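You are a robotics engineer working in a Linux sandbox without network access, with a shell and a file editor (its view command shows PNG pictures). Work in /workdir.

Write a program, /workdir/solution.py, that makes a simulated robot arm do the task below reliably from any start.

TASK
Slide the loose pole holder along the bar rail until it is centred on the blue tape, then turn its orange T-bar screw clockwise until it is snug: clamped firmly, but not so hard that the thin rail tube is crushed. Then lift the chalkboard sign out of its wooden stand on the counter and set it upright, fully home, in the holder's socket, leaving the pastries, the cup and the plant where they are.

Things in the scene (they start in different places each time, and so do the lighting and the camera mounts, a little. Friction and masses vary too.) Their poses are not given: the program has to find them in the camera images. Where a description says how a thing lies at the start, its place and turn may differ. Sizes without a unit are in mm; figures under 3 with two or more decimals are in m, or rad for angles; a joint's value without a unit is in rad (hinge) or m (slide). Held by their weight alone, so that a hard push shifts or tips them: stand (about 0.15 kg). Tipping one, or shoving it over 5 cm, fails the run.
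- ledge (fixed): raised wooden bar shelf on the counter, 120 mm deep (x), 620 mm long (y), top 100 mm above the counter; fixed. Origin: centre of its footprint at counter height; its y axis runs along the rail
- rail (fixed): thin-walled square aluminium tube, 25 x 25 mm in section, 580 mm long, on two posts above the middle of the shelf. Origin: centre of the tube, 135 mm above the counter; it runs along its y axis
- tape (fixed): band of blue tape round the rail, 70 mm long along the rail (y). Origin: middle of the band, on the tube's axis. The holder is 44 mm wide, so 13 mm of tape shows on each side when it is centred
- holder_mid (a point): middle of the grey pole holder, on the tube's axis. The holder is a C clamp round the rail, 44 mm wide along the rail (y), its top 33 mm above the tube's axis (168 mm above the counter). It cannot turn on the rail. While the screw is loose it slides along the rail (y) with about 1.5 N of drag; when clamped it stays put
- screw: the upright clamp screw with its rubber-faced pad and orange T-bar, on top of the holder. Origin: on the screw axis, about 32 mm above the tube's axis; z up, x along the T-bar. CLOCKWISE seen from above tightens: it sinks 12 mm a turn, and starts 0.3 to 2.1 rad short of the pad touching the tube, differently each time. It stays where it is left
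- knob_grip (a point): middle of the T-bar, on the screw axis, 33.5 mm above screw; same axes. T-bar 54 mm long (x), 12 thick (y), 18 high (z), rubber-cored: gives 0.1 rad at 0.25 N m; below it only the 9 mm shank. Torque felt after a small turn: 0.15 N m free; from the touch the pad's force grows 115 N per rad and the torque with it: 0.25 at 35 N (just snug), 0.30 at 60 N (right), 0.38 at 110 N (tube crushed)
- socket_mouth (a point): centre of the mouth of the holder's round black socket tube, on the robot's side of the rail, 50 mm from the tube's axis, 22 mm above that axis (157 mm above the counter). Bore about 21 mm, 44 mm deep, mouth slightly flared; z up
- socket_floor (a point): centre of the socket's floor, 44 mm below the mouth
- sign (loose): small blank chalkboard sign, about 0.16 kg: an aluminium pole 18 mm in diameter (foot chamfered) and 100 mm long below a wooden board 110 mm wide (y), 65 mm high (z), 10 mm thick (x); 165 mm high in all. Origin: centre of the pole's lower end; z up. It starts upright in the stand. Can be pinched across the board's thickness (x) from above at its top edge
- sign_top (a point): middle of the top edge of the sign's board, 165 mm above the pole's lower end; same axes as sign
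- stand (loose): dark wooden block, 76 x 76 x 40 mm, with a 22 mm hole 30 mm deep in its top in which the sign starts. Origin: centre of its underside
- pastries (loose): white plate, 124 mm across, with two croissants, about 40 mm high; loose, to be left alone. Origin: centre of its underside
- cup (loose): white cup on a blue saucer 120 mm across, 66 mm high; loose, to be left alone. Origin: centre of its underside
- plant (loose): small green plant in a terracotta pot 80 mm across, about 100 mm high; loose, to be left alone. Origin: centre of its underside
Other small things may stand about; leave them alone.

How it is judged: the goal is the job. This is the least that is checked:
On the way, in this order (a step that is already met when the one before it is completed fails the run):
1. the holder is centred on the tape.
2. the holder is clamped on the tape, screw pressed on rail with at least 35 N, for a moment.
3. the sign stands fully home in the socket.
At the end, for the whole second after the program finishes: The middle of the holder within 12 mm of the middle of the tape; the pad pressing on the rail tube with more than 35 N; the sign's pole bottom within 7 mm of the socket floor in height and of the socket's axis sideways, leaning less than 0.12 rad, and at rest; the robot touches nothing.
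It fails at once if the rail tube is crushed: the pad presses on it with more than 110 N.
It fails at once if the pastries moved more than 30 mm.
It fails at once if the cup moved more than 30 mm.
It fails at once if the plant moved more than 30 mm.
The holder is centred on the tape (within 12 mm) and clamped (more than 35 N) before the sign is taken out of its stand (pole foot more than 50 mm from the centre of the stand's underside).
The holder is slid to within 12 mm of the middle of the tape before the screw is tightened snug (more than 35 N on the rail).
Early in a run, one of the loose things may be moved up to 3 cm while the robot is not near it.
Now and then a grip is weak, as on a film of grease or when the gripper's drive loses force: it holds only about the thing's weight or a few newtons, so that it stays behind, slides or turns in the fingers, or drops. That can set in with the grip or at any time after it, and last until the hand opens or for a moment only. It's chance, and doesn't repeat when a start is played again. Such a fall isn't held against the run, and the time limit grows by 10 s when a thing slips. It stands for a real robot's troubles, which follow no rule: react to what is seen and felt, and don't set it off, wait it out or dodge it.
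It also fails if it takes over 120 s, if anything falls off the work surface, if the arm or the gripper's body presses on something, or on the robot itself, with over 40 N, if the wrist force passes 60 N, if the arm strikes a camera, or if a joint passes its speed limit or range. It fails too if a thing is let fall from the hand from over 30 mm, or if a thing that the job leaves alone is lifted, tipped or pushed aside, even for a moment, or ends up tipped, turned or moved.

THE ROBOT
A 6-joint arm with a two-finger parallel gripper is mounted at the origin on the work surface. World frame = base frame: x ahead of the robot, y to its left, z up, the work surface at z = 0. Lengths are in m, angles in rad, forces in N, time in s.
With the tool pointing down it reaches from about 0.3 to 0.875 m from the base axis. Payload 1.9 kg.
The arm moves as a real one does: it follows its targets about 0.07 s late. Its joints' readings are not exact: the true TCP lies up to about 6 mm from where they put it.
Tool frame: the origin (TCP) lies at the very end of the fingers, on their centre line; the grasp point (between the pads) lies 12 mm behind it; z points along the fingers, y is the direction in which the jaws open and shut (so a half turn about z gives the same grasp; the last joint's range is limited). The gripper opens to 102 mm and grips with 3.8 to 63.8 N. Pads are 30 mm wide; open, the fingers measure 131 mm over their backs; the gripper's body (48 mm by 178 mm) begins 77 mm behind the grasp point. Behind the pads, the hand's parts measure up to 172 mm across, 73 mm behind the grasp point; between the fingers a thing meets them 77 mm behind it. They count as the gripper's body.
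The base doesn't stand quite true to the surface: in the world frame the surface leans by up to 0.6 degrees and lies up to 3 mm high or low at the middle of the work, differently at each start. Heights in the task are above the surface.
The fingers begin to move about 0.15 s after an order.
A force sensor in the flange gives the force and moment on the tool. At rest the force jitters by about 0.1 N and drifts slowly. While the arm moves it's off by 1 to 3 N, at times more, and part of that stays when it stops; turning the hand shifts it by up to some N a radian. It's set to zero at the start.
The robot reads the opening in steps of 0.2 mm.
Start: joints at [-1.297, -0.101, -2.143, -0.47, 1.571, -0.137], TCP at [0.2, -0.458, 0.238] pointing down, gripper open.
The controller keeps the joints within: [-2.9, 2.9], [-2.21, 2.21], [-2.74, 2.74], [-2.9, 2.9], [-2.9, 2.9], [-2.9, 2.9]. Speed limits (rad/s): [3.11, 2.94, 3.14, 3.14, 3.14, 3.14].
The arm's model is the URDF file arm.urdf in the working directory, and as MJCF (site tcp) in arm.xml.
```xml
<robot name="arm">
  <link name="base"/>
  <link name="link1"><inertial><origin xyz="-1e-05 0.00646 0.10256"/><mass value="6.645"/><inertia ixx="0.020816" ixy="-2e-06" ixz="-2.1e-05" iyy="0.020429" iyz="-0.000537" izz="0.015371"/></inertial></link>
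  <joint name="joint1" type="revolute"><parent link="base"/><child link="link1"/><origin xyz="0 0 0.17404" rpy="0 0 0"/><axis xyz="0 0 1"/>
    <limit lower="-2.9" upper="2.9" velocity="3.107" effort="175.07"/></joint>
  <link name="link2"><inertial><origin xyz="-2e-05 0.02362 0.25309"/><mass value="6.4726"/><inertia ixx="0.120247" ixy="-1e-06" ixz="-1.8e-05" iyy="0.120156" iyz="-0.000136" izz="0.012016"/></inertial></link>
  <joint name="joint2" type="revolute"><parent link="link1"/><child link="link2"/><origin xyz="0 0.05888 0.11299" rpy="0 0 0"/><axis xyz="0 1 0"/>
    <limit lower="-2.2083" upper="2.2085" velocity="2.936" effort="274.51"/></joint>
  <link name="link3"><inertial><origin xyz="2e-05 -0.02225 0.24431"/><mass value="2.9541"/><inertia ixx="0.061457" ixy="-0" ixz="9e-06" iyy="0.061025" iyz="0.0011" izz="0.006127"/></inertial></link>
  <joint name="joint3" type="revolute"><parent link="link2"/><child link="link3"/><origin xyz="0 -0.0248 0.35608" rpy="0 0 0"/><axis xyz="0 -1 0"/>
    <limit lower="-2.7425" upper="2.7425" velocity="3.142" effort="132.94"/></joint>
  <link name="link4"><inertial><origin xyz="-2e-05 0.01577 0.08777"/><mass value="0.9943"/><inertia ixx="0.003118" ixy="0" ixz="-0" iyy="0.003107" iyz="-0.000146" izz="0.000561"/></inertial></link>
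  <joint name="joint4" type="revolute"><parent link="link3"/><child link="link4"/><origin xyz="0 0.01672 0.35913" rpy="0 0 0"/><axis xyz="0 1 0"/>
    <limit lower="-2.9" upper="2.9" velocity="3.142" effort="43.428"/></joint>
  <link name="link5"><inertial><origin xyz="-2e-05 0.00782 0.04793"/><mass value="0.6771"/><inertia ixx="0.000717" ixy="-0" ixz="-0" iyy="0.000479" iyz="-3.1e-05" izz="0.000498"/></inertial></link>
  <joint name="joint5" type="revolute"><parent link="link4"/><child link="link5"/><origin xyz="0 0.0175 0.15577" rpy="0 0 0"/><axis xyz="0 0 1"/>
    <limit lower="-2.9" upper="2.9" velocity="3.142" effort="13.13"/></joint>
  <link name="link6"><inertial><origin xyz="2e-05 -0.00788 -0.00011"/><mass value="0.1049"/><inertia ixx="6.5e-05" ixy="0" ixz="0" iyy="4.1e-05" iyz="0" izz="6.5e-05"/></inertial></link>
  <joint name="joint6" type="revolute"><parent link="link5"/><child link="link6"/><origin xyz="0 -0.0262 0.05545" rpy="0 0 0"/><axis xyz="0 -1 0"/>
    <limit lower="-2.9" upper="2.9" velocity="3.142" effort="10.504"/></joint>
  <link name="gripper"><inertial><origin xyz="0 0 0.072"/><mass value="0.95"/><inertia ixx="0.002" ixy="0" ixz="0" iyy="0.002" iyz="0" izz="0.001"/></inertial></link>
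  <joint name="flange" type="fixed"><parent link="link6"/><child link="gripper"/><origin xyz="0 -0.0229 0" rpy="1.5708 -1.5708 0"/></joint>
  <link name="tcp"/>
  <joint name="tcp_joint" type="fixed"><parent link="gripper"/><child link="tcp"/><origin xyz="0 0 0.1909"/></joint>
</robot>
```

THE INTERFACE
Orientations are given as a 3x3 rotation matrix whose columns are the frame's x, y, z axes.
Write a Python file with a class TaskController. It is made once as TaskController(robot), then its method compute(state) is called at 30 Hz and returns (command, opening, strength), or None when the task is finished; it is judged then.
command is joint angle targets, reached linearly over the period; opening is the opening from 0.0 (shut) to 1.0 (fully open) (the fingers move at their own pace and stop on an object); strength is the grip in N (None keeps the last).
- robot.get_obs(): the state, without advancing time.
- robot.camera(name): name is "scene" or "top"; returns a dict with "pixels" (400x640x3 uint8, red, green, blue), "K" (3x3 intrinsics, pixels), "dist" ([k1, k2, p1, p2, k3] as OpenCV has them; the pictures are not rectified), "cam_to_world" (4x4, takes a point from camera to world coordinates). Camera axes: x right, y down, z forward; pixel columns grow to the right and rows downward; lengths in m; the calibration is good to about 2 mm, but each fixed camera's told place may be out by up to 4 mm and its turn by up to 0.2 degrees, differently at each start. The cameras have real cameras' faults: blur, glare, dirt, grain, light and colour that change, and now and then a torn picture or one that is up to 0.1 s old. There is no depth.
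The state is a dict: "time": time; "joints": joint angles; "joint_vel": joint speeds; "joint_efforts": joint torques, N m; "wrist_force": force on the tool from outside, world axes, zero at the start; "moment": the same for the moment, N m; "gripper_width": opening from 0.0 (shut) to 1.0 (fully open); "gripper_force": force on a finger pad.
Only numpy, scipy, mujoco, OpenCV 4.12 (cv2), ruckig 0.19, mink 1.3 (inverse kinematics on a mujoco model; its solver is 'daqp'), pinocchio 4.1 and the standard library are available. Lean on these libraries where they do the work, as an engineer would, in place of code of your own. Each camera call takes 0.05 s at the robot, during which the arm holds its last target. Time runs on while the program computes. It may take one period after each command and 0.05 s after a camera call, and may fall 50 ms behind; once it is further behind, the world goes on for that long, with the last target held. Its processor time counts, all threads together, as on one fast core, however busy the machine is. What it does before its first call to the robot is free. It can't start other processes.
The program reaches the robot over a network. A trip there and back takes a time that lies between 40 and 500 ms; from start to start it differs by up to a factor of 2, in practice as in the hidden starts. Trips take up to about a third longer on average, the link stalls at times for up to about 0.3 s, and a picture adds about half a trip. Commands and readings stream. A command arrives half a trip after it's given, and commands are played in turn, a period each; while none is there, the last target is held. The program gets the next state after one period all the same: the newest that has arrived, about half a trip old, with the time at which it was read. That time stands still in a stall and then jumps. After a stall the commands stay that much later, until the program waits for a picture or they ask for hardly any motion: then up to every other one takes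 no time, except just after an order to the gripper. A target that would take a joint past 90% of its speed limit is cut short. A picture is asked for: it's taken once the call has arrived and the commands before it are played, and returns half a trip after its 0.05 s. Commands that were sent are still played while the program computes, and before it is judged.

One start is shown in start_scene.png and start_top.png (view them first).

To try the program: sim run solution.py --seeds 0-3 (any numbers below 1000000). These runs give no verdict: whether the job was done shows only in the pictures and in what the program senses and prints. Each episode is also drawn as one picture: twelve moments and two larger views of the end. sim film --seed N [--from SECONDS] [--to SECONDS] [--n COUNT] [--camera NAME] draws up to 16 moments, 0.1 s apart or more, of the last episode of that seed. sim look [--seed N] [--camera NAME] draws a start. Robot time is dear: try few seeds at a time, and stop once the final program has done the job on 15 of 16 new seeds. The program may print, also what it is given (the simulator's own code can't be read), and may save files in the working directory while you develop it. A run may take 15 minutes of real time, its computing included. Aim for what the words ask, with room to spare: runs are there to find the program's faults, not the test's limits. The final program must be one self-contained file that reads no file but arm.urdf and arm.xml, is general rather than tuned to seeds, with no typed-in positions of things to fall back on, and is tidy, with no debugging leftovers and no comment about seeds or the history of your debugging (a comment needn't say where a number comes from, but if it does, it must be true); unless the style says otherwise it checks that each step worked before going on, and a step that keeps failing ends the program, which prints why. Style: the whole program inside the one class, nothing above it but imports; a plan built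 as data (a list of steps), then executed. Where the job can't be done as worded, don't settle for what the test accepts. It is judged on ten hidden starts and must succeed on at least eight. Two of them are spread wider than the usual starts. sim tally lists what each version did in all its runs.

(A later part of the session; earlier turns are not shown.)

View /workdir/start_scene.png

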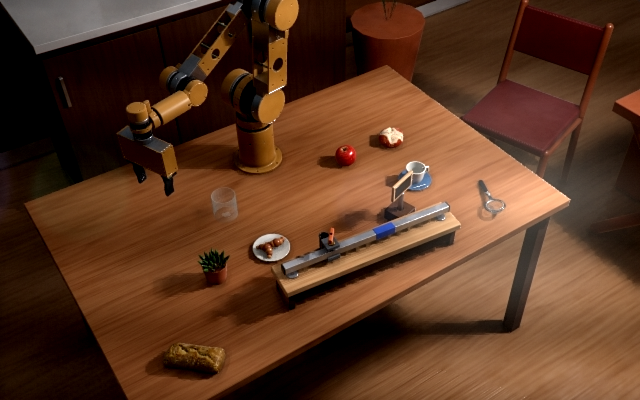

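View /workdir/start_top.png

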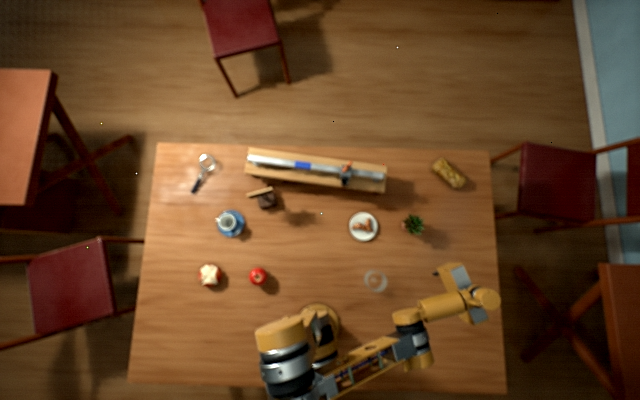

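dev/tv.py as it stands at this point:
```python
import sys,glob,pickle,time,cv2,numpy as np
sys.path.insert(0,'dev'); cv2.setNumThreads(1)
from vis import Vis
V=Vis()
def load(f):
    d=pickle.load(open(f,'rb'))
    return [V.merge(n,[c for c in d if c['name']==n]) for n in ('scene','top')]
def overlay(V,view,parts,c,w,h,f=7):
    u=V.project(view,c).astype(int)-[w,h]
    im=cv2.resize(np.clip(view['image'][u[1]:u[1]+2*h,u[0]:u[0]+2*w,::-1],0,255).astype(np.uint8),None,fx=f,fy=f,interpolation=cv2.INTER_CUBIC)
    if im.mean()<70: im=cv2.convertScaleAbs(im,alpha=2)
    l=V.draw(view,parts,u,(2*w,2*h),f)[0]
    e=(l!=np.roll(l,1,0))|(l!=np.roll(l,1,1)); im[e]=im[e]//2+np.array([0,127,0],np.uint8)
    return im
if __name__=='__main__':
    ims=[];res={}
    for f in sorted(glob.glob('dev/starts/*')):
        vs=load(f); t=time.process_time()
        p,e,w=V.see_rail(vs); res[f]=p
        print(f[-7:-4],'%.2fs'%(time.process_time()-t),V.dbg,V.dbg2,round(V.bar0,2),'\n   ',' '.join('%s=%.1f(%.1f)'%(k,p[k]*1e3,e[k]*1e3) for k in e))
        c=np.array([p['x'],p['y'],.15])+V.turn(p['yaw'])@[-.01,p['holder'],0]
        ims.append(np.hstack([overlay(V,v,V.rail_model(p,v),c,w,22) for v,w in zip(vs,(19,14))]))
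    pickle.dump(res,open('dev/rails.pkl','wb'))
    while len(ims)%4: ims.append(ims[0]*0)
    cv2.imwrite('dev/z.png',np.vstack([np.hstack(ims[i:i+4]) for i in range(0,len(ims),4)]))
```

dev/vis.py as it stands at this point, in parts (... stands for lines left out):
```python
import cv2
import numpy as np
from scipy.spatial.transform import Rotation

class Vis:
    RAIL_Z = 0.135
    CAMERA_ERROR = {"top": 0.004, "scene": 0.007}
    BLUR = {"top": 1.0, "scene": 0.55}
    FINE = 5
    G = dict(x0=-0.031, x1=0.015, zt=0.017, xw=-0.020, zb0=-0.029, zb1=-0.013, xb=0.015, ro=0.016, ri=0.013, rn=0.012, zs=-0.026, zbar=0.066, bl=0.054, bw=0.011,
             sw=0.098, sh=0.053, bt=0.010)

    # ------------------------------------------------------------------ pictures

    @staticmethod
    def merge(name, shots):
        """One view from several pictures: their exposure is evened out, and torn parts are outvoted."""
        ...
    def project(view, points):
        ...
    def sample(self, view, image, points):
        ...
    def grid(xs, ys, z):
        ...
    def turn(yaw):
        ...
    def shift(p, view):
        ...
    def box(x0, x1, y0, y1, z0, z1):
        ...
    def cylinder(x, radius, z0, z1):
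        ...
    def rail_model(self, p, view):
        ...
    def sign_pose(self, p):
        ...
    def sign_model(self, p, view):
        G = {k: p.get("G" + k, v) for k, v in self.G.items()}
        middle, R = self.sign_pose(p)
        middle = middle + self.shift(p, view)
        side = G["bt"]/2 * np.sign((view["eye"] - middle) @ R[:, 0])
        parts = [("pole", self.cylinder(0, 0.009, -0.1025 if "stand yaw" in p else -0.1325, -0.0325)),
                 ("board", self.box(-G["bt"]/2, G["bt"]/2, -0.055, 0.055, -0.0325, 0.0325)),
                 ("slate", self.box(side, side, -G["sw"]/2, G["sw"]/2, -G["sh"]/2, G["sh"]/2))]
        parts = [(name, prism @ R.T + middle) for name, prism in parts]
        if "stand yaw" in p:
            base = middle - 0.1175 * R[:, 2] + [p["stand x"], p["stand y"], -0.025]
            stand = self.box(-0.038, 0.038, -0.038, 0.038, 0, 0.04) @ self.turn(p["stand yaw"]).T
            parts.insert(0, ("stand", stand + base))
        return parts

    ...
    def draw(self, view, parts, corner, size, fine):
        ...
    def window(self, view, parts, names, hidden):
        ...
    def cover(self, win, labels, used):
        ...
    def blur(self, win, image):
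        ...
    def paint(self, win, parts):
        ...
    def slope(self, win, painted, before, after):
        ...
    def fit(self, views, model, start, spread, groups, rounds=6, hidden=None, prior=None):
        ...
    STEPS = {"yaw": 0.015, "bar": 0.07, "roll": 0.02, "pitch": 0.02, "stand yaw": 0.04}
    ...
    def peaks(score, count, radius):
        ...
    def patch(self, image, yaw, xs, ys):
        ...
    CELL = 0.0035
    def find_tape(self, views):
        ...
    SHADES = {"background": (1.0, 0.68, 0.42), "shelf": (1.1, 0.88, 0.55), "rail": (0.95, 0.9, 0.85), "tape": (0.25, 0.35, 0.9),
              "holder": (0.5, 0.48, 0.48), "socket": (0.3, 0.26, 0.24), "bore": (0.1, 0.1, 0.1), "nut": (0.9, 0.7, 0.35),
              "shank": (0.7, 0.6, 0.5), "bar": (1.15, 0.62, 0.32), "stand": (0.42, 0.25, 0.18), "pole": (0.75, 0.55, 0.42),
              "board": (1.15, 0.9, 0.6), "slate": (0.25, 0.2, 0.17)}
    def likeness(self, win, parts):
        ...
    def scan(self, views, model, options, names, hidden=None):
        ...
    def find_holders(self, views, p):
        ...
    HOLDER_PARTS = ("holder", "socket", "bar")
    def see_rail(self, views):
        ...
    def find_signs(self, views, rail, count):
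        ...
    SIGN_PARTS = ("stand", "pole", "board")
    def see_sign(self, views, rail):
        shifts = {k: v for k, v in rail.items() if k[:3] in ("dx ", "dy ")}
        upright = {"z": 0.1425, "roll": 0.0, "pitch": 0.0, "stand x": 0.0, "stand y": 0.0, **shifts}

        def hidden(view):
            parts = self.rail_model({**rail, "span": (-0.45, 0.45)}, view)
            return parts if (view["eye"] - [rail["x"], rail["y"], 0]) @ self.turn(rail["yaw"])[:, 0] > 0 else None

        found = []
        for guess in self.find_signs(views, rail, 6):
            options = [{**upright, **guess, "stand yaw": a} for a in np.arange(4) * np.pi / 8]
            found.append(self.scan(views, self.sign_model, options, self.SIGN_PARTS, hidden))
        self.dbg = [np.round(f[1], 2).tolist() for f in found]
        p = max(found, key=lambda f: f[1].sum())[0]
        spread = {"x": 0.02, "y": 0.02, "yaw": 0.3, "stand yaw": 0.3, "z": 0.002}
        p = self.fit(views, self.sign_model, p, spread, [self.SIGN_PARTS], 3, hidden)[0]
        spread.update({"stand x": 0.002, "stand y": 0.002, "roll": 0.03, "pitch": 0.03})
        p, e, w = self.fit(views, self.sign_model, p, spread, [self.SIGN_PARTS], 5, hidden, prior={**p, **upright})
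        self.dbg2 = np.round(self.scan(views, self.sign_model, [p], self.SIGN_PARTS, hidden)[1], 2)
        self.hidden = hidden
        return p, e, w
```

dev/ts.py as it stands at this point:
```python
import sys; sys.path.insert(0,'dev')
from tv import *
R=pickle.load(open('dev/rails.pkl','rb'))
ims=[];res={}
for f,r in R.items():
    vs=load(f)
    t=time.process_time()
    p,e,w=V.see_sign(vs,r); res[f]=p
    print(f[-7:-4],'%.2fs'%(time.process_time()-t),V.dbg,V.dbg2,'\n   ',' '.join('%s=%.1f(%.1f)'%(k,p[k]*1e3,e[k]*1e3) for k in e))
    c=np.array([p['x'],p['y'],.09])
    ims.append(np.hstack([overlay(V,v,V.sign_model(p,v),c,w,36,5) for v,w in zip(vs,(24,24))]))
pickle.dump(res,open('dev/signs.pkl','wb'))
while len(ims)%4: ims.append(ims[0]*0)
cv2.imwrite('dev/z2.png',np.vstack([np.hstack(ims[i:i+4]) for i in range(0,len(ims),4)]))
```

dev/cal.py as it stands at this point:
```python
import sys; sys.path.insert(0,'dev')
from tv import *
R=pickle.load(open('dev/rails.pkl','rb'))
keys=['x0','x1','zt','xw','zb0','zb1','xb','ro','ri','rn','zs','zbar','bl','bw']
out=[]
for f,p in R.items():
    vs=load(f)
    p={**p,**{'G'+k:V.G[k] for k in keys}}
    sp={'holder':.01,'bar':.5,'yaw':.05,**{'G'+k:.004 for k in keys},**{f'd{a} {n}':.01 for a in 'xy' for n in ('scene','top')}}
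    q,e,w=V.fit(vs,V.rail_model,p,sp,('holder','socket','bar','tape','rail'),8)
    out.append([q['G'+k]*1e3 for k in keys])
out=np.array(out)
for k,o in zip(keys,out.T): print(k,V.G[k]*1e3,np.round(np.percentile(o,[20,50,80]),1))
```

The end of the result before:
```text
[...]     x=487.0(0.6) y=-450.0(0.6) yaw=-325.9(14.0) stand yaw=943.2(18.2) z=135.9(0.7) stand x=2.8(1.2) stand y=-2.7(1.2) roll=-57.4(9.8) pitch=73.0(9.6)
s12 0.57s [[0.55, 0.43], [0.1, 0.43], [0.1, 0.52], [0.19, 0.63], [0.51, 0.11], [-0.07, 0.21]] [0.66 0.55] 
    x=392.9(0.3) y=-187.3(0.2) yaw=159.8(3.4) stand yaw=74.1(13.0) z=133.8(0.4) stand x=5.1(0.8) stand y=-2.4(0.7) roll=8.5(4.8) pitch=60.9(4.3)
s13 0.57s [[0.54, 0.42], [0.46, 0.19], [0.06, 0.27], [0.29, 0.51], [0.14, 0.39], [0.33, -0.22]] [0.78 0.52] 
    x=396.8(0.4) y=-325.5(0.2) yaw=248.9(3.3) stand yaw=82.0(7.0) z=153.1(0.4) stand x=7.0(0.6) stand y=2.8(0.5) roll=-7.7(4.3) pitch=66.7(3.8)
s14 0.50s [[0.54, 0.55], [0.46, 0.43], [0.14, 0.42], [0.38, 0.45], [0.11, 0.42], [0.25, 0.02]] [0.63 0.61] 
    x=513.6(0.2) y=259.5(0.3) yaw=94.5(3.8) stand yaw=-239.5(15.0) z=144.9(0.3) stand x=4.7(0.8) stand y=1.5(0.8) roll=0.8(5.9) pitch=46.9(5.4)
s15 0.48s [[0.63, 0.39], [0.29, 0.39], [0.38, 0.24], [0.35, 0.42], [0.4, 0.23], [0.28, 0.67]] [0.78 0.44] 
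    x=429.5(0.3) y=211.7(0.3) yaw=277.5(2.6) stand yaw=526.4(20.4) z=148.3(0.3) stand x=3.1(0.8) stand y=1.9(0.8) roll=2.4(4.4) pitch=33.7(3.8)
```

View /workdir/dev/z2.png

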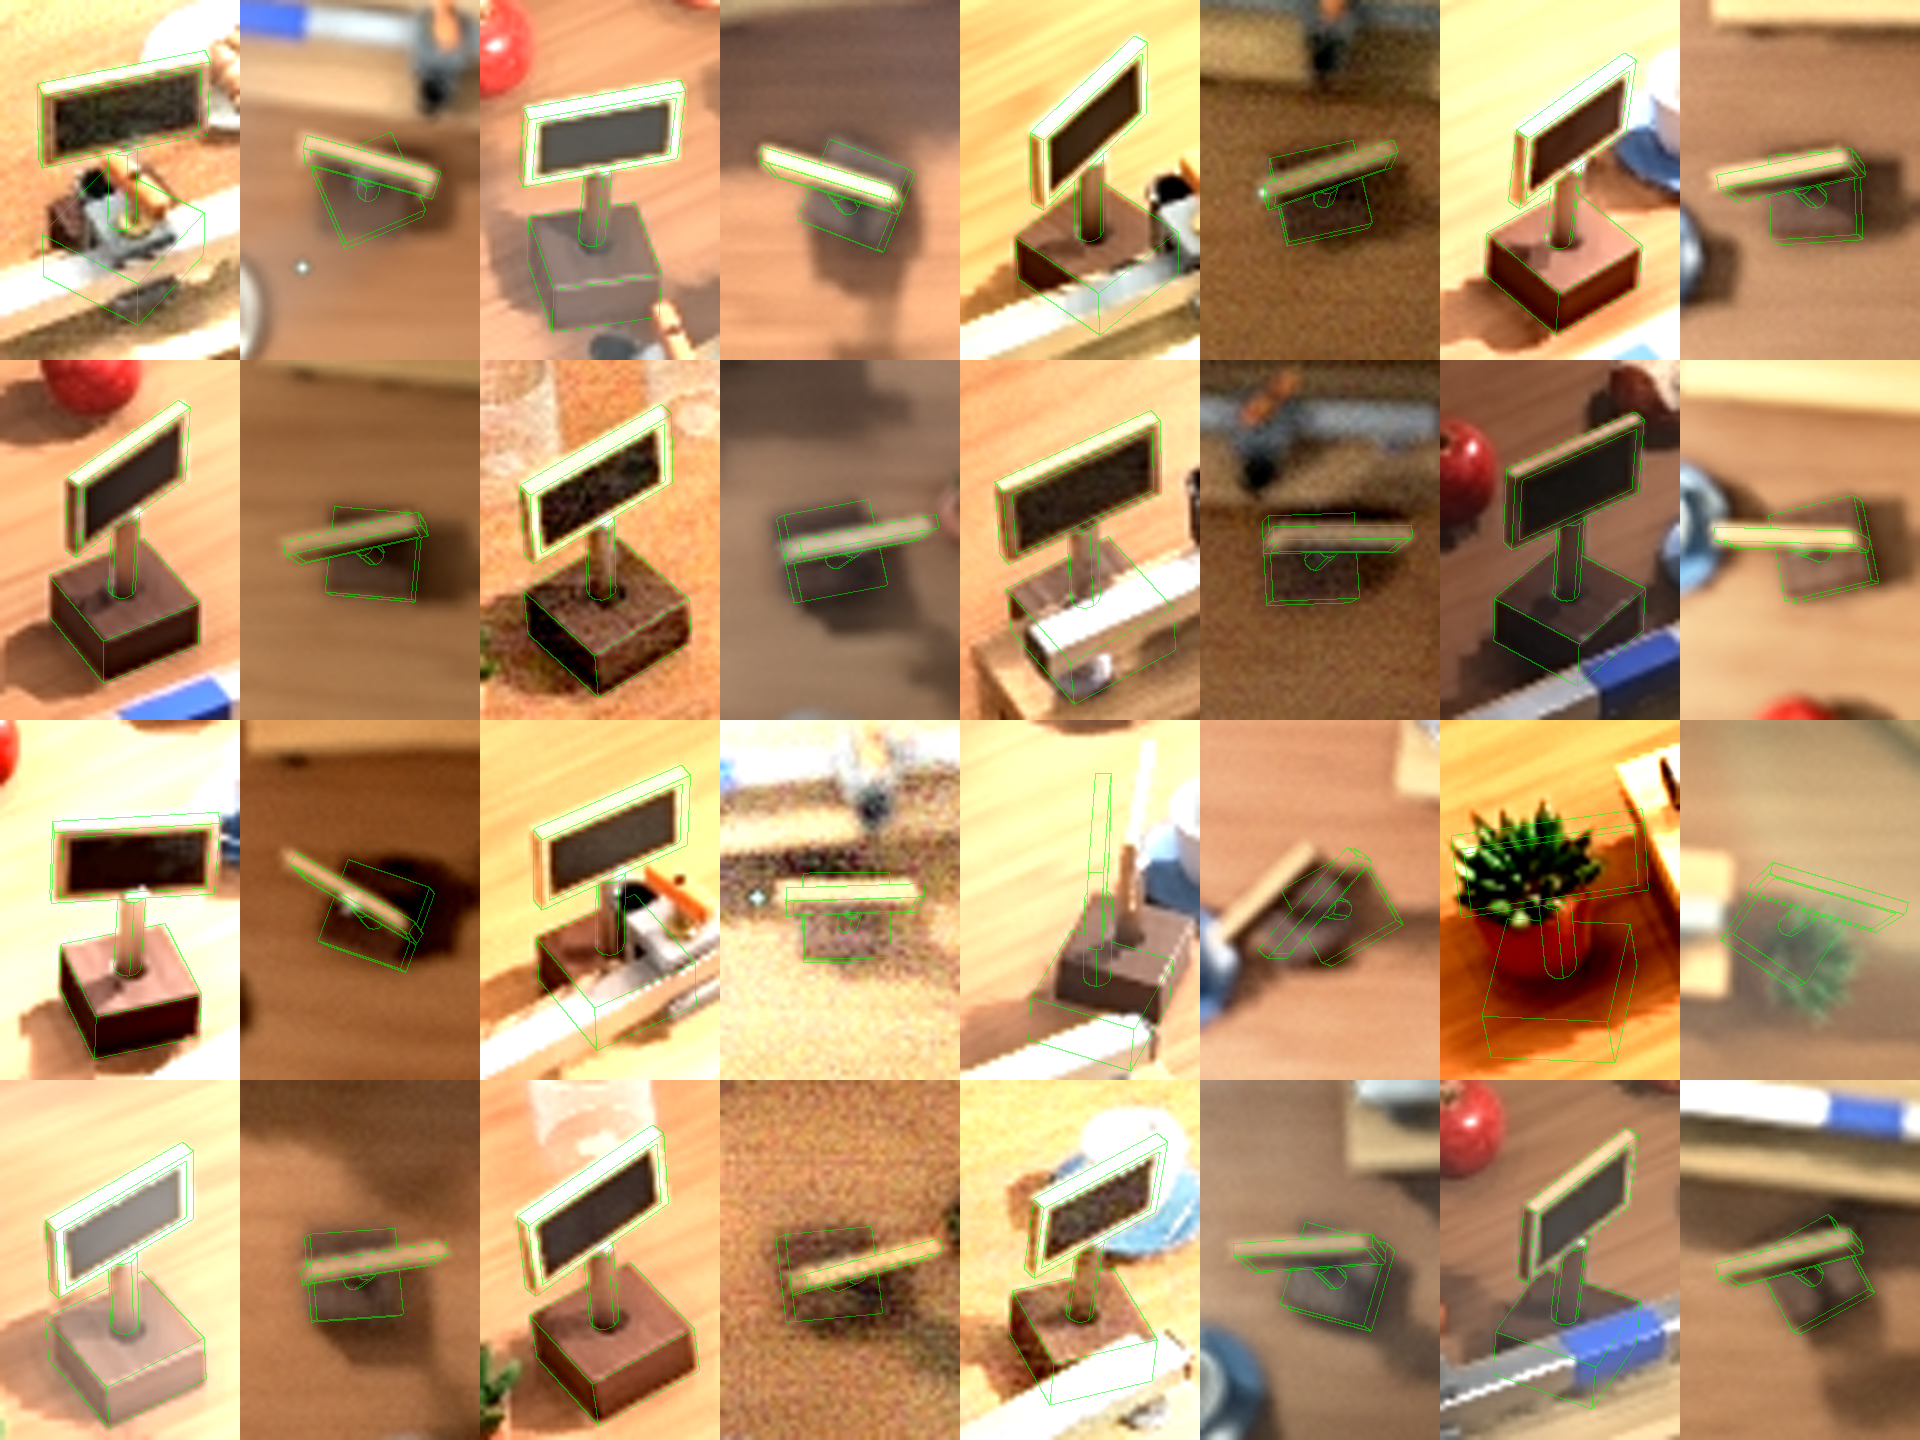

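```bash
cd /workdir; python3 - <<'E'
s=open('dev/vis.py').read()
s=s.replace('''self.box(side, side, -G["sw"]/2, G["sw"]/2, -G["sh"]/2, G["sh"]/2))''','''self.box(side, side, -G["sw"]/2, G["sw"]/2, -G["sh"]/2, G["sh"]/2) + [0, 0, G["sz"]])''')
s=s.replace('''self.box(-G["bt"]/2, G["bt"]/2, -0.055, 0.055, -0.0325, 0.0325)''','''self.box(-G["bt"]/2, G["bt"]/2, -G["W"]/2, G["W"]/2, -0.0325, G["top"])''')
s=s.replace('''side = G["bt"]/2 *''','''side = G["sx"] *''')
s=s.replace("bt=0.010)","bt=0.010, sz=0.0, W=0.11, top=0.0325, sx=0.005, S=0.038, SH=0.04)")
s=s.replace("self.box(-0.038, 0.038, -0.038, 0.038, 0, 0.04)",'self.box(-G["S"], G["S"], -G["S"], G["S"], 0, G["SH"])')
open('dev/vis.py','w').write(s)
E
cat > dev/cal2.py <<'E'
import sys; sys.path.insert(0,'dev')
from tv import *
R=pickle.load(open('dev/signs.pkl','rb'))
keys=['sw','sh','sz','bt','W','top','S','SH','sx']
out=[];sh={}
for f,p in R.items():
    if f[-6:-4] in ('00','02','06','07','09','10','11','14','15'): continue
    vs=load(f)
    p={**p,**{'G'+k:V.G[k] for k in keys},'roll':0,'pitch':0,'stand x':0,'stand y':0,'z':.1425}
    sp={'yaw':.05,'stand yaw':.1,**{'G'+k:.004 for k in keys},**{f'd{a} {n}':.02 for a in 'xy' for n in ('scene','top')}}
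    q,e,w=V.fit(vs,V.sign_model,p,sp,[V.SIGN_PARTS],14)
    out.append([q['G'+k]*1e3 for k in keys])
    print(f,[round((q[k]-p[k])*1e3,1) for k in sp if k[0]=='d'])
out=np.array(out)
for k,o in zip(keys,out.T): print(k,V.G[k]*1e3,np.round(np.sort(o),1))
# shades
for F,model,groups in (('dev/signs.pkl',V.sign_model,V.SIGN_PARTS),('dev/rails.pkl',V.rail_model,('holder','socket','bar','tape'))):
  for f,p in pickle.load(open(F,'rb')).items():
    if f[-6:-4] in ('10','11','06','13'): continue
    for v in load(f):
        w=V.window(v,model(p,v),groups,None); pa=V.paint(w,model(p,v))
        ref=np.median(V.sample(v,v['image'],V.grid(np.linspace(.3,.5,20),np.linspace(-.3,.3,20),0.))[...,0])
        for n in set(pa['names']):
            s=pa['share'][:,pa['names']==n].sum(1); m=s>0.75*s.max()
            if s.max()>.5: sh.setdefault((n,v['name']),[]).append(np.median(w['seen'][m],0)/ref)
for k in sorted(sh): print(k,np.round(np.median(sh[k],0),2),np.round(np.std(sh[k],0),2))
E
export OMP_NUM_THREADS=1 OPENBLAS_NUM_THREADS=1; python3 dev/cal2.py
```

```text
dev/starts/s01.pkl [np.float64(-0.4), np.float64(2.6), np.float64(0.4), np.float64(-2.7)]
dev/starts/s03.pkl [np.float64(-1.2), np.float64(0.5), np.float64(2.5), np.float64(3.4)]
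dev/starts/s04.pkl [np.float64(-5.7), np.float64(1.7), np.float64(3.0), np.float64(0.4)]
dev/starts/s05.pkl [np.float64(-5.7), np.float64(1.0), np.float64(1.7), np.float64(4.5)]
dev/starts/s08.pkl [np.float64(2.3), np.float64(3.7), np.float64(-0.4), np.float64(5.8)]
dev/starts/s12.pkl [np.float64(4.7), np.float64(-1.8), np.float64(-3.9), np.float64(2.6)]
dev/starts/s13.pkl [np.float64(-11.4), np.float64(2.9), np.float64(4.4), np.float64(-2.4)]
sw 98.0 [90.2 91.5 92.1 92.3 92.3 92.4 94.3]
sh 53.0 [43.1 43.7 46.4 47.  47.2 47.4 48.1]
sz 0.0 [-3.  -2.8 -2.5 -2.2 -1.6 -0.9 -0.6]
bt 10.0 [ 8.2  8.6  9.  10.6 10.7 11.1 15.1]
W 110.0 [104.9 107.5 108.2 108.4 109.  109.1 109.2]
top 32.5 [28.8 29.8 29.9 30.3 30.9 31.6 42.2]
S 38.0 [33.  37.  37.2 37.9 38.  38.1 38.3]
SH 40.0 [25.7 37.3 37.8 38.3 38.4 38.6 38.7]
sx 5.0 [3.2 3.3 4.2 4.2 5.3 6.1 6.3]
(np.str_('background'), 'scene') [1.   0.86 0.57] [0.13 0.13 0.13]
(np.str_('background'), 'top') [0.77 0.52 0.32] [0.16 0.12 0.13]
(np.str_('bar'), 'scene') [1.   0.67 0.41] [0.19 0.19 0.21]
(np.str_('bar'), 'top') [1.24 0.85 0.56] [0.14 0.13 0.17]
(np.str_('board'), 'scene') [1.   1.   0.91] [0.16 0.12 0.16]
(np.str_('board'), 'top') [1.26 1.08 0.8 ] [0.17 0.15 0.13]
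(np.str_('bore'), 'scene') [0.01 0.   0.  ] [0.21 0.21 0.22]
(np.str_('bore'), 'top') [0.15 0.15 0.12] [0.12 0.13 0.14]
(np.str_('holder'), 'scene') [0.63 0.59 0.56] [0.2  0.21 0.21]
(np.str_('holder'), 'top') [0.64 0.64 0.61] [0.08 0.09 0.11]
(np.str_('nut'), 'scene') [0.79 0.64 0.46] [0.15 0.18 0.17]
(np.str_('nut'), 'top') [0.84 0.67 0.52] [0.18 0.15 0.16]
(np.str_('pole'), 'scene') [0.68 0.45 0.32] [0.1  0.11 0.13]
(np.str_('pole'), 'top') [0.43 0.31 0.25] [0.11 0.13 0.14]
(np.str_('rail'), 'scene') [0.98 0.87 0.72] [0.07 0.12 0.14]
(np.str_('rail'), 'top') [1.01 0.96 0.95] [0.23 0.26 0.27]
(np.str_('shank'), 'scene') [0.59 0.43 0.2 ] [0.2 0.2 0.2]
(np.str_('shelf'), 'scene') [0.87 0.76 0.53] [0.26 0.31 0.3 ]
(np.str_('shelf'), 'top') [1.16 0.99 0.73] [0.19 0.17 0.16]
(np.str_('slate'), 'scene') [0.3  0.22 0.15] [0.13 0.15 0.15]
(np.str_('slate'), 'top') [0.77 0.61 0.43] [0.15 0.15 0.15]
(np.str_('socket'), 'scene') [0.48 0.39 0.27] [0.17 0.18 0.2 ]
(np.str_('socket'), 'top') [0.53 0.4  0.29] [0.11 0.11 0.13]
(np.str_('stand'), 'scene') [0.64 0.47 0.42] [0.13 0.16 0.21]
(np.str_('stand'), 'top') [0.54 0.43 0.33] [0.12 0.14 0.15]
(np.str_('tape'), 'scene') [0.61 0.83 1.  ] [0.14 0.15 0.18]
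(np.str_('tape'), 'top') [0.51 0.67 1.19] [0.14 0.15 0.18]
```

```bash
cd /workdir; python3 - <<'E'
s=open('dev/vis.py').read()
s=s.replace("sw=0.098, sh=0.053","sw=0.093, sh=0.048")
a=s.index("    SHADES = "); b=s.index("    def scan(")
s=s[:a]+'''    SHADES = {"background": (1.0, 0.72, 0.45), "shelf": (1.1, 0.92, 0.6), "rail": (0.95, 0.9, 0.85), "tape": (0.3, 0.45, 1.0),
              "holder": (0.55, 0.54, 0.52), "socket": (0.4, 0.33, 0.26), "bore": (0.05, 0.05, 0.05), "nut": (0.85, 0.68, 0.4),
              "shank": (0.6, 0.45, 0.3), "bar": (1.2, 0.68, 0.36), "stand": (0.5, 0.34, 0.27), "pole": (0.7, 0.5, 0.36),
              "board": (1.2, 1.0, 0.75), "slate": (0.28, 0.22, 0.17)}

    def likeness(self, win, parts):
        """Correlation of a window's edges with those of the model in its usual colours, whatever the light."""
        view, (u, v), (w, h) = win["view"], win["corner"], win["size"]
        labels, names = self.draw(view, parts, win["corner"], win["size"], 3)
        colours = np.float32([self.SHADES[name] for name in names])[labels]
        expected = cv2.GaussianBlur(cv2.resize(colours, (w, h), interpolation=cv2.INTER_AREA), (5, 5), self.BLUR[view["name"]])
        a, b = ((cv2.GaussianBlur(image, (0, 0), 0.8) - cv2.GaussianBlur(image, (0, 0), 2.0))[win["mask"]]
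                for image in (expected, view["image"][v:v + h, u:u + w]))
        return float((a * b).sum() / np.sqrt((a * a).sum() * ((b * b).sum() + b.size) + 1e-9))

'''+s[b:]
s=s.replace('''            options = [{**upright, **guess, "stand yaw": a} for a in np.arange(4) * np.pi / 8]
            found.append(self.scan(views, self.sign_model, options, self.SIGN_PARTS, hidden))
''','''            options = [{**upright, **guess, "stand yaw": a} for a in np.arange(4) * np.pi / 8]
            p = self.scan(views, self.sign_model, options, self.SIGN_PARTS, hidden)[0]
            p = self.fit(views, self.sign_model, p, {"x": 0.02, "y": 0.02, "yaw": 0.3, "stand yaw": 0.3, "z": 0.002}, [self.SIGN_PARTS], 2, hidden)[0]
            found.append(self.scan(views, self.sign_model, [p], self.SIGN_PARTS, hidden))
''')
open('dev/vis.py','w').write(s)
E
export OMP_NUM_THREADS=1 OPENBLAS_NUM_THREADS=1; python3 dev/tv.py && python3 dev/ts.py
```

View /workdir/dev/z.png

```text
s00 1.20s [0.47, 0.014, 0.01, 0.008] [[0.41, 0.57], [0.08, -0.01], [0.23, 0.25], [0.0, 0.2]] 0.13 
    x=666.4(3.4) y=23.5(3.4) yaw=-132.6(2.1) holder=-145.7(0.4) dx scene=-11.9(3.4) dy scene=7.4(3.4) dx top=4.0(3.4) dy top=-2.5(3.4) bar=199.4(20.6)
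s01 1.75s [0.334, 0.028, 0.021, 0.036] [[0.09, 0.42], [0.08, -0.01], [0.28, 0.22], [0.03, -0.06]] -0.39 
    x=656.7(3.4) y=239.3(3.5) yaw=123.3(2.2) holder=-154.5(0.5) dx scene=3.9(3.4) dy scene=-6.3(3.4) dx top=-1.3(3.4) dy top=2.0(3.4) bar=-460.5(12.8)
s02 1.14s [0.409, 0.025, 0.025, 0.03] [[0.02, 0.18], [0.31, 0.58], [0.19, -0.04], [0.13, 0.03]] -0.13 
    x=633.5(3.4) y=92.4(3.5) yaw=-109.0(2.0) holder=-152.8(0.4) dx scene=-0.8(3.4) dy scene=4.9(3.4) dx top=0.2(3.4) dy top=-1.8(3.4) bar=-30.2(21.0)
s03 1.10s [0.52, 0.035, 0.025, 0.02] [[0.55, 0.5], [0.12, 0.16], [0.19, 0.14], [0.11, 0.2]] -0.26 
    x=692.3(3.4) y=108.6(3.5) yaw=17.4(1.5) holder=-208.1(0.4) dx scene=4.5(3.4) dy scene=-0.9(3.4) dx top=-1.6(3.4) dy top=0.1(3.4) bar=-476.0(20.1)
s04 1.01s [0.403, 0.031, 0.032, 0.032] [[0.39, 0.5], [0.09, -0.09], [0.2, 0.04], [0.21, -0.17]] -0.52 
    x=622.4(3.4) y=41.3(3.4) yaw=-107.5(1.6) holder=-161.2(0.3) dx scene=-3.7(3.4) dy scene=4.1(3.4) dx top=1.2(3.4) dy top=-1.5(3.4) bar=-540.1(18.2)
s05 1.01s [0.41, 0.026, 0.044, 0.022] [[0.29, 0.35], [0.04, 0.14], [0.01, 0.21], [-0.1, -0.02]] -0.13 
    x=627.5(3.4) y=160.7(3.5) yaw=-40.0(2.7) holder=-126.4(0.5) dx scene=3.2(3.4) dy scene=-2.6(3.4) dx top=-1.1(3.4) dy top=0.8(3.4) bar=-199.7(22.9)
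s06 1.02s [0.313, 0.023, 0.02, 0.011] [[0.06, 0.44], [0.03, 0.13], [-0.03, 0.06], [0.02, 0.08]] -1.44 
    x=625.1(3.4) y=65.1(3.5) yaw=-7.4(1.9) holder=-249.8(0.5) dx scene=1.3(3.4) dy scene=-1.6(3.5) dx top=-0.6(3.4) dy top=0.5(3.4) bar=-1396.4(40.5)
s07 1.07s [0.554, 0.036, 0.065, 0.04] [[0.36, 0.54], [0.07, 0.16], [0.02, 0.2], [0.08, 0.08]] -0.13 
    x=541.3(3.4) y=170.2(3.4) yaw=-52.8(1.4) holder=-228.3(0.3) dx scene=-3.2(3.4) dy scene=5.7(3.4) dx top=1.0(3.4) dy top=-2.1(3.4) bar=-207.2(19.9)
s08 1.03s [0.317, 0.021, 0.023, 0.014] [[0.42, 0.57], [0.01, 0.23], [0.03, -0.05], [0.06, 0.03]] -0.13 
    x=684.5(3.4) y=66.5(3.4) yaw=65.9(1.5) holder=-177.7(0.4) dx scene=9.0(3.4) dy scene=-1.1(3.4) dx top=-3.1(3.4) dy top=0.3(3.4) bar=-177.0(17.1)
s09 1.03s [0.27, 0.022, 0.022, 0.015] [[0.23, 0.3], [0.05, -0.09], [0.12, -0.04], [-0.13, 0.13]] 0.0 
    x=565.7(3.4) y=49.7(3.5) yaw=71.9(2.2) holder=-141.2(0.4) dx scene=1.9(3.4) dy scene=4.3(3.5) dx top=-0.9(3.4) dy top=-1.4(3.4) bar=129.0(21.9)
s10 1.02s [0.468, 0.032, 0.024, 0.026] [[-0.04, 0.12], [0.34, 0.65], [0.1, 0.06], [0.11, 0.11]] -0.13 
    x=619.3(3.4) y=-37.4(3.4) yaw=-100.8(2.0) holder=-134.7(0.3) dx scene=6.3(3.4) dy scene=4.2(3.4) dx top=-2.2(3.4) dy top=-1.5(3.4) bar=-163.7(22.6)
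s11 1.00s [0.249, 0.019, 0.018, 0.015] [[0.47, 0.43], [0.25, 0.06], [0.02, -0.0], [0.22, -0.2]] -0.39 
    x=513.3(3.4) y=50.4(3.5) yaw=-110.3(1.6) holder=-229.9(0.4) dx scene=3.8(3.4) dy scene=-3.0(3.5) dx top=-1.4(3.4) dy top=1.0(3.4) bar=-431.2(24.7)
s12 1.00s [0.154, 0.023, 0.023, 0.016] [[0.04, 0.35], [0.01, 0.11], [-0.04, 0.1], [-0.09, 0.2]] -0.39 
    x=679.4(3.4) y=187.4(3.5) yaw=-33.2(1.6) holder=-272.5(0.7) dx scene=1.9(3.5) dy scene=-0.7(3.5) dx top=-0.8(3.4) dy top=0.1(3.4) bar=-393.2(22.8)
s13 1.31s [0.336, 0.024, 0.029, 0.025] [[0.11, 0.36], [-0.16, 0.19], [0.1, 0.18], [0.14, -0.04]] -1.44 
    x=694.7(3.4) y=152.9(3.5) yaw=-63.0(2.2) holder=-240.5(0.8) dx scene=11.2(3.4) dy scene=-4.2(3.5) dx top=-3.8(3.4) dy top=1.4(3.4) bar=-1383.8(35.7)
s14 1.06s [0.413, 0.022, 0.027, 0.019] [[0.27, 0.45], [0.01, 0.01], [-0.06, 0.01], [0.01, 0.07]] 0.0 
    x=670.0(3.4) y=19.9(3.5) yaw=88.2(2.0) holder=-146.1(0.5) dx scene=2.9(3.4) dy scene=2.9(3.4) dx top=-1.1(3.4) dy top=-1.1(3.4) bar=138.6(22.5)
s15 1.10s [0.482, 0.022, 0.046, 0.016] [[0.21, 0.31], [0.07, -0.1], [0.13, 0.23], [0.21, 0.09]] -0.92 
    x=547.7(3.4) y=155.3(3.5) yaw=-88.0(2.6) holder=-145.2(0.4) dx scene=7.9(3.4) dy scene=-0.2(3.4) dx top=-2.7(3.4) dy top=-0.1(3.4) bar=-860.3(19.1)
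s00 0.89s [[0.6, 0.63], [0.34, 0.46], [0.05, 0.07], [0.03, 0.23], [0.06, 0.19], [-0.03, 0.05]] [0.57 0.69] 
    x=538.2(0.2) y=-59.0(0.3) yaw=-279.3(4.1) stand yaw=427.9(30.0) z=143.3(0.2) stand x=4.4(1.2) stand y=-0.9(1.1) roll=-19.0(5.3) pitch=11.3(6.6)
s01 0.86s [[0.81, 0.67], [0.29, 0.42], [0.19, 0.02], [0.05, 0.28], [0.07, 0.33], [0.01, 0.09]] [0.87 0.67] 
    x=437.2(0.2) y=207.8(0.2) yaw=-321.7(2.8) stand yaw=1179.1(11.8) z=143.2(0.2) stand x=4.4(0.6) stand y=-1.6(0.6) roll=-4.8(3.2) pitch=59.3(3.8)
s02 0.80s [[0.79, 0.73], [0.31, 0.46], [-0.07, 0.11], [-0.04, 0.2], [0.14, 0.01], [0.07, 0.11]] [0.79 0.73] 
    x=476.3(0.3) y=-58.9(0.2) yaw=340.8(2.3) stand yaw=251.1(18.0) z=146.7(0.3) stand x=3.9(0.7) stand y=1.3(0.6) roll=12.0(4.5) pitch=20.7(3.6)
s03 0.85s [[0.6, 0.66], [0.25, 0.02], [0.18, 0.18], [0.16, -0.13], [-0.04, 0.18], [0.29, 0.61]] [0.63 0.67] 
    x=491.5(0.2) y=227.2(0.3) yaw=214.7(2.7) stand yaw=86.3(8.3) z=144.4(0.3) stand x=0.9(0.5) stand y=5.3(0.6) roll=-17.5(4.6) pitch=4.5(3.8)
s04 0.84s [[0.63, 0.75], [0.0, 0.15], [0.24, -0.04], [0.34, 0.65], [0.28, 0.45], [0.1, -0.03]] [0.72 0.76] 
    x=424.2(0.2) y=140.8(0.2) yaw=226.1(2.7) stand yaw=-64.5(6.6) z=147.7(0.3) stand x=0.7(0.5) stand y=1.0(0.5) roll=-12.7(4.2) pitch=21.6(3.9)
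s05 0.88s [[0.76, 0.68], [0.17, 0.21], [0.22, 0.19], [0.4, 0.51], [0.07, 0.07], [0.17, 0.12]] [0.82 0.62] 
    x=389.1(0.3) y=-260.1(0.2) yaw=168.6(3.1) stand yaw=163.8(8.8) z=147.7(0.3) stand x=3.6(0.7) stand y=0.9(0.6) roll=5.9(4.8) pitch=47.2(4.3)
s06 0.87s [[0.58, 0.63], [0.36, 0.49], [-0.05, 0.2], [0.02, 0.04], [0.13, 0.25], [-0.03, -0.04]] [0.56 0.56] 
    x=517.0(0.2) y=-244.6(0.2) yaw=4.3(3.5) stand yaw=37.1(16.4) z=144.1(0.3) stand x=2.3(0.6) stand y=0.4(0.6) roll=-5.3(4.0) pitch=22.0(4.0)
s07 0.87s [[0.47, 0.66], [0.25, 0.45], [0.17, 0.13], [0.01, -0.01], [-0.04, 0.02], [0.24, 0.17]] [0.49 0.66] 
    x=367.9(0.3) y=253.3(0.3) yaw=-6.4(3.7) stand yaw=263.9(12.2) z=143.8(0.3) stand x=3.5(0.7) stand y=1.3(0.6) roll=-9.3(3.8) pitch=18.2(4.5)
s08 1.00s [[0.43, 0.54], [-0.03, 0.3], [0.19, -0.0], [-0.05, 0.28], [0.13, 0.02], [0.13, 0.28]] [0.62 0.68] 
    x=480.0(0.2) y=210.8(0.2) yaw=-506.9(4.2) stand yaw=1259.1(6.0) z=139.7(0.3) stand x=0.7(0.5) stand y=0.6(0.4) roll=0.1(3.3) pitch=9.2(4.2)
s09 0.87s [[0.84, 0.52], [0.34, 0.41], [0.04, 0.16], [0.09, 0.26], [0.28, 0.38], [0.14, 0.03]] [0.85 0.52] 
    x=463.3(0.4) y=-75.8(0.3) yaw=-11.1(4.5) stand yaw=6.0(21.1) z=149.5(0.4) stand x=2.2(0.8) stand y=1.8(0.8) roll=-6.6(4.9) pitch=30.8(5.4)
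s10 0.88s [[0.13, 0.57], [0.04, 0.29], [0.02, 0.13], [0.02, 0.07], [-0.0, 0.08], [-0.08, 0.29]] [-0.01  0.58] 
    x=477.5(0.5) y=283.5(0.5) yaw=797.5(4.8) stand yaw=578.2(10.0) z=147.5(0.6) stand x=-1.4(0.8) stand y=1.5(0.8) roll=-1.2(6.9) pitch=7.0(4.2)
s11 0.83s [[0.67, 0.15], [0.2, -0.04], [-0.0, -0.01], [0.07, 0.01], [0.13, 0.15], [0.23, -0.04]] [0.71 0.15] 
    x=366.1(0.6) y=228.0(0.5) yaw=-19.1(4.5) stand yaw=706.7(16.0) z=147.5(0.7) stand x=7.2(0.8) stand y=3.3(0.8) roll=-16.3(4.7) pitch=15.1(5.5)
s12 0.89s [[0.72, 0.67], [0.0, 0.09], [0.04, 0.14], [0.36, 0.66], [0.1, 0.17], [0.05, -0.03]] [0.75 0.67] 
    x=393.3(0.4) y=-187.4(0.3) yaw=166.1(3.6) stand yaw=-4.4(9.8) z=135.5(0.4) stand x=4.6(0.7) stand y=0.7(0.6) roll=-17.2(4.5) pitch=40.3(4.5)
s13 0.89s [[0.59, 0.48], [0.2, 0.19], [0.13, 0.17], [0.05, 0.11], [0.01, 0.08], [0.01, 0.04]] [0.81 0.7 ] 
    x=398.9(0.5) y=-328.0(0.2) yaw=246.7(3.2) stand yaw=69.7(7.1) z=155.9(0.4) stand x=1.7(0.6) stand y=3.0(0.5) roll=-11.2(4.4) pitch=36.9(4.2)
s14 0.85s [[0.66, 0.57], [0.21, 0.3], [0.06, 0.22], [0.02, 0.18], [0.02, 0.17], [0.02, 0.13]] [0.67 0.59] 
    x=514.2(0.2) y=258.3(0.3) yaw=85.1(3.8) stand yaw=1332.3(14.3) z=145.9(0.3) stand x=2.5(0.8) stand y=2.2(0.8) roll=-2.0(5.8) pitch=23.5(5.4)
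s15 0.81s [[0.75, 0.66], [0.12, 0.05], [0.26, 0.56], [0.02, 0.15], [0.41, 0.35], [0.04, 0.16]] [0.75 0.65] 
    x=429.9(0.2) y=211.5(0.3) yaw=270.5(2.8) stand yaw=526.2(19.4) z=148.5(0.3) stand x=1.0(0.8) stand y=0.8(0.8) roll=7.9(4.7) pitch=12.7(3.9)
```

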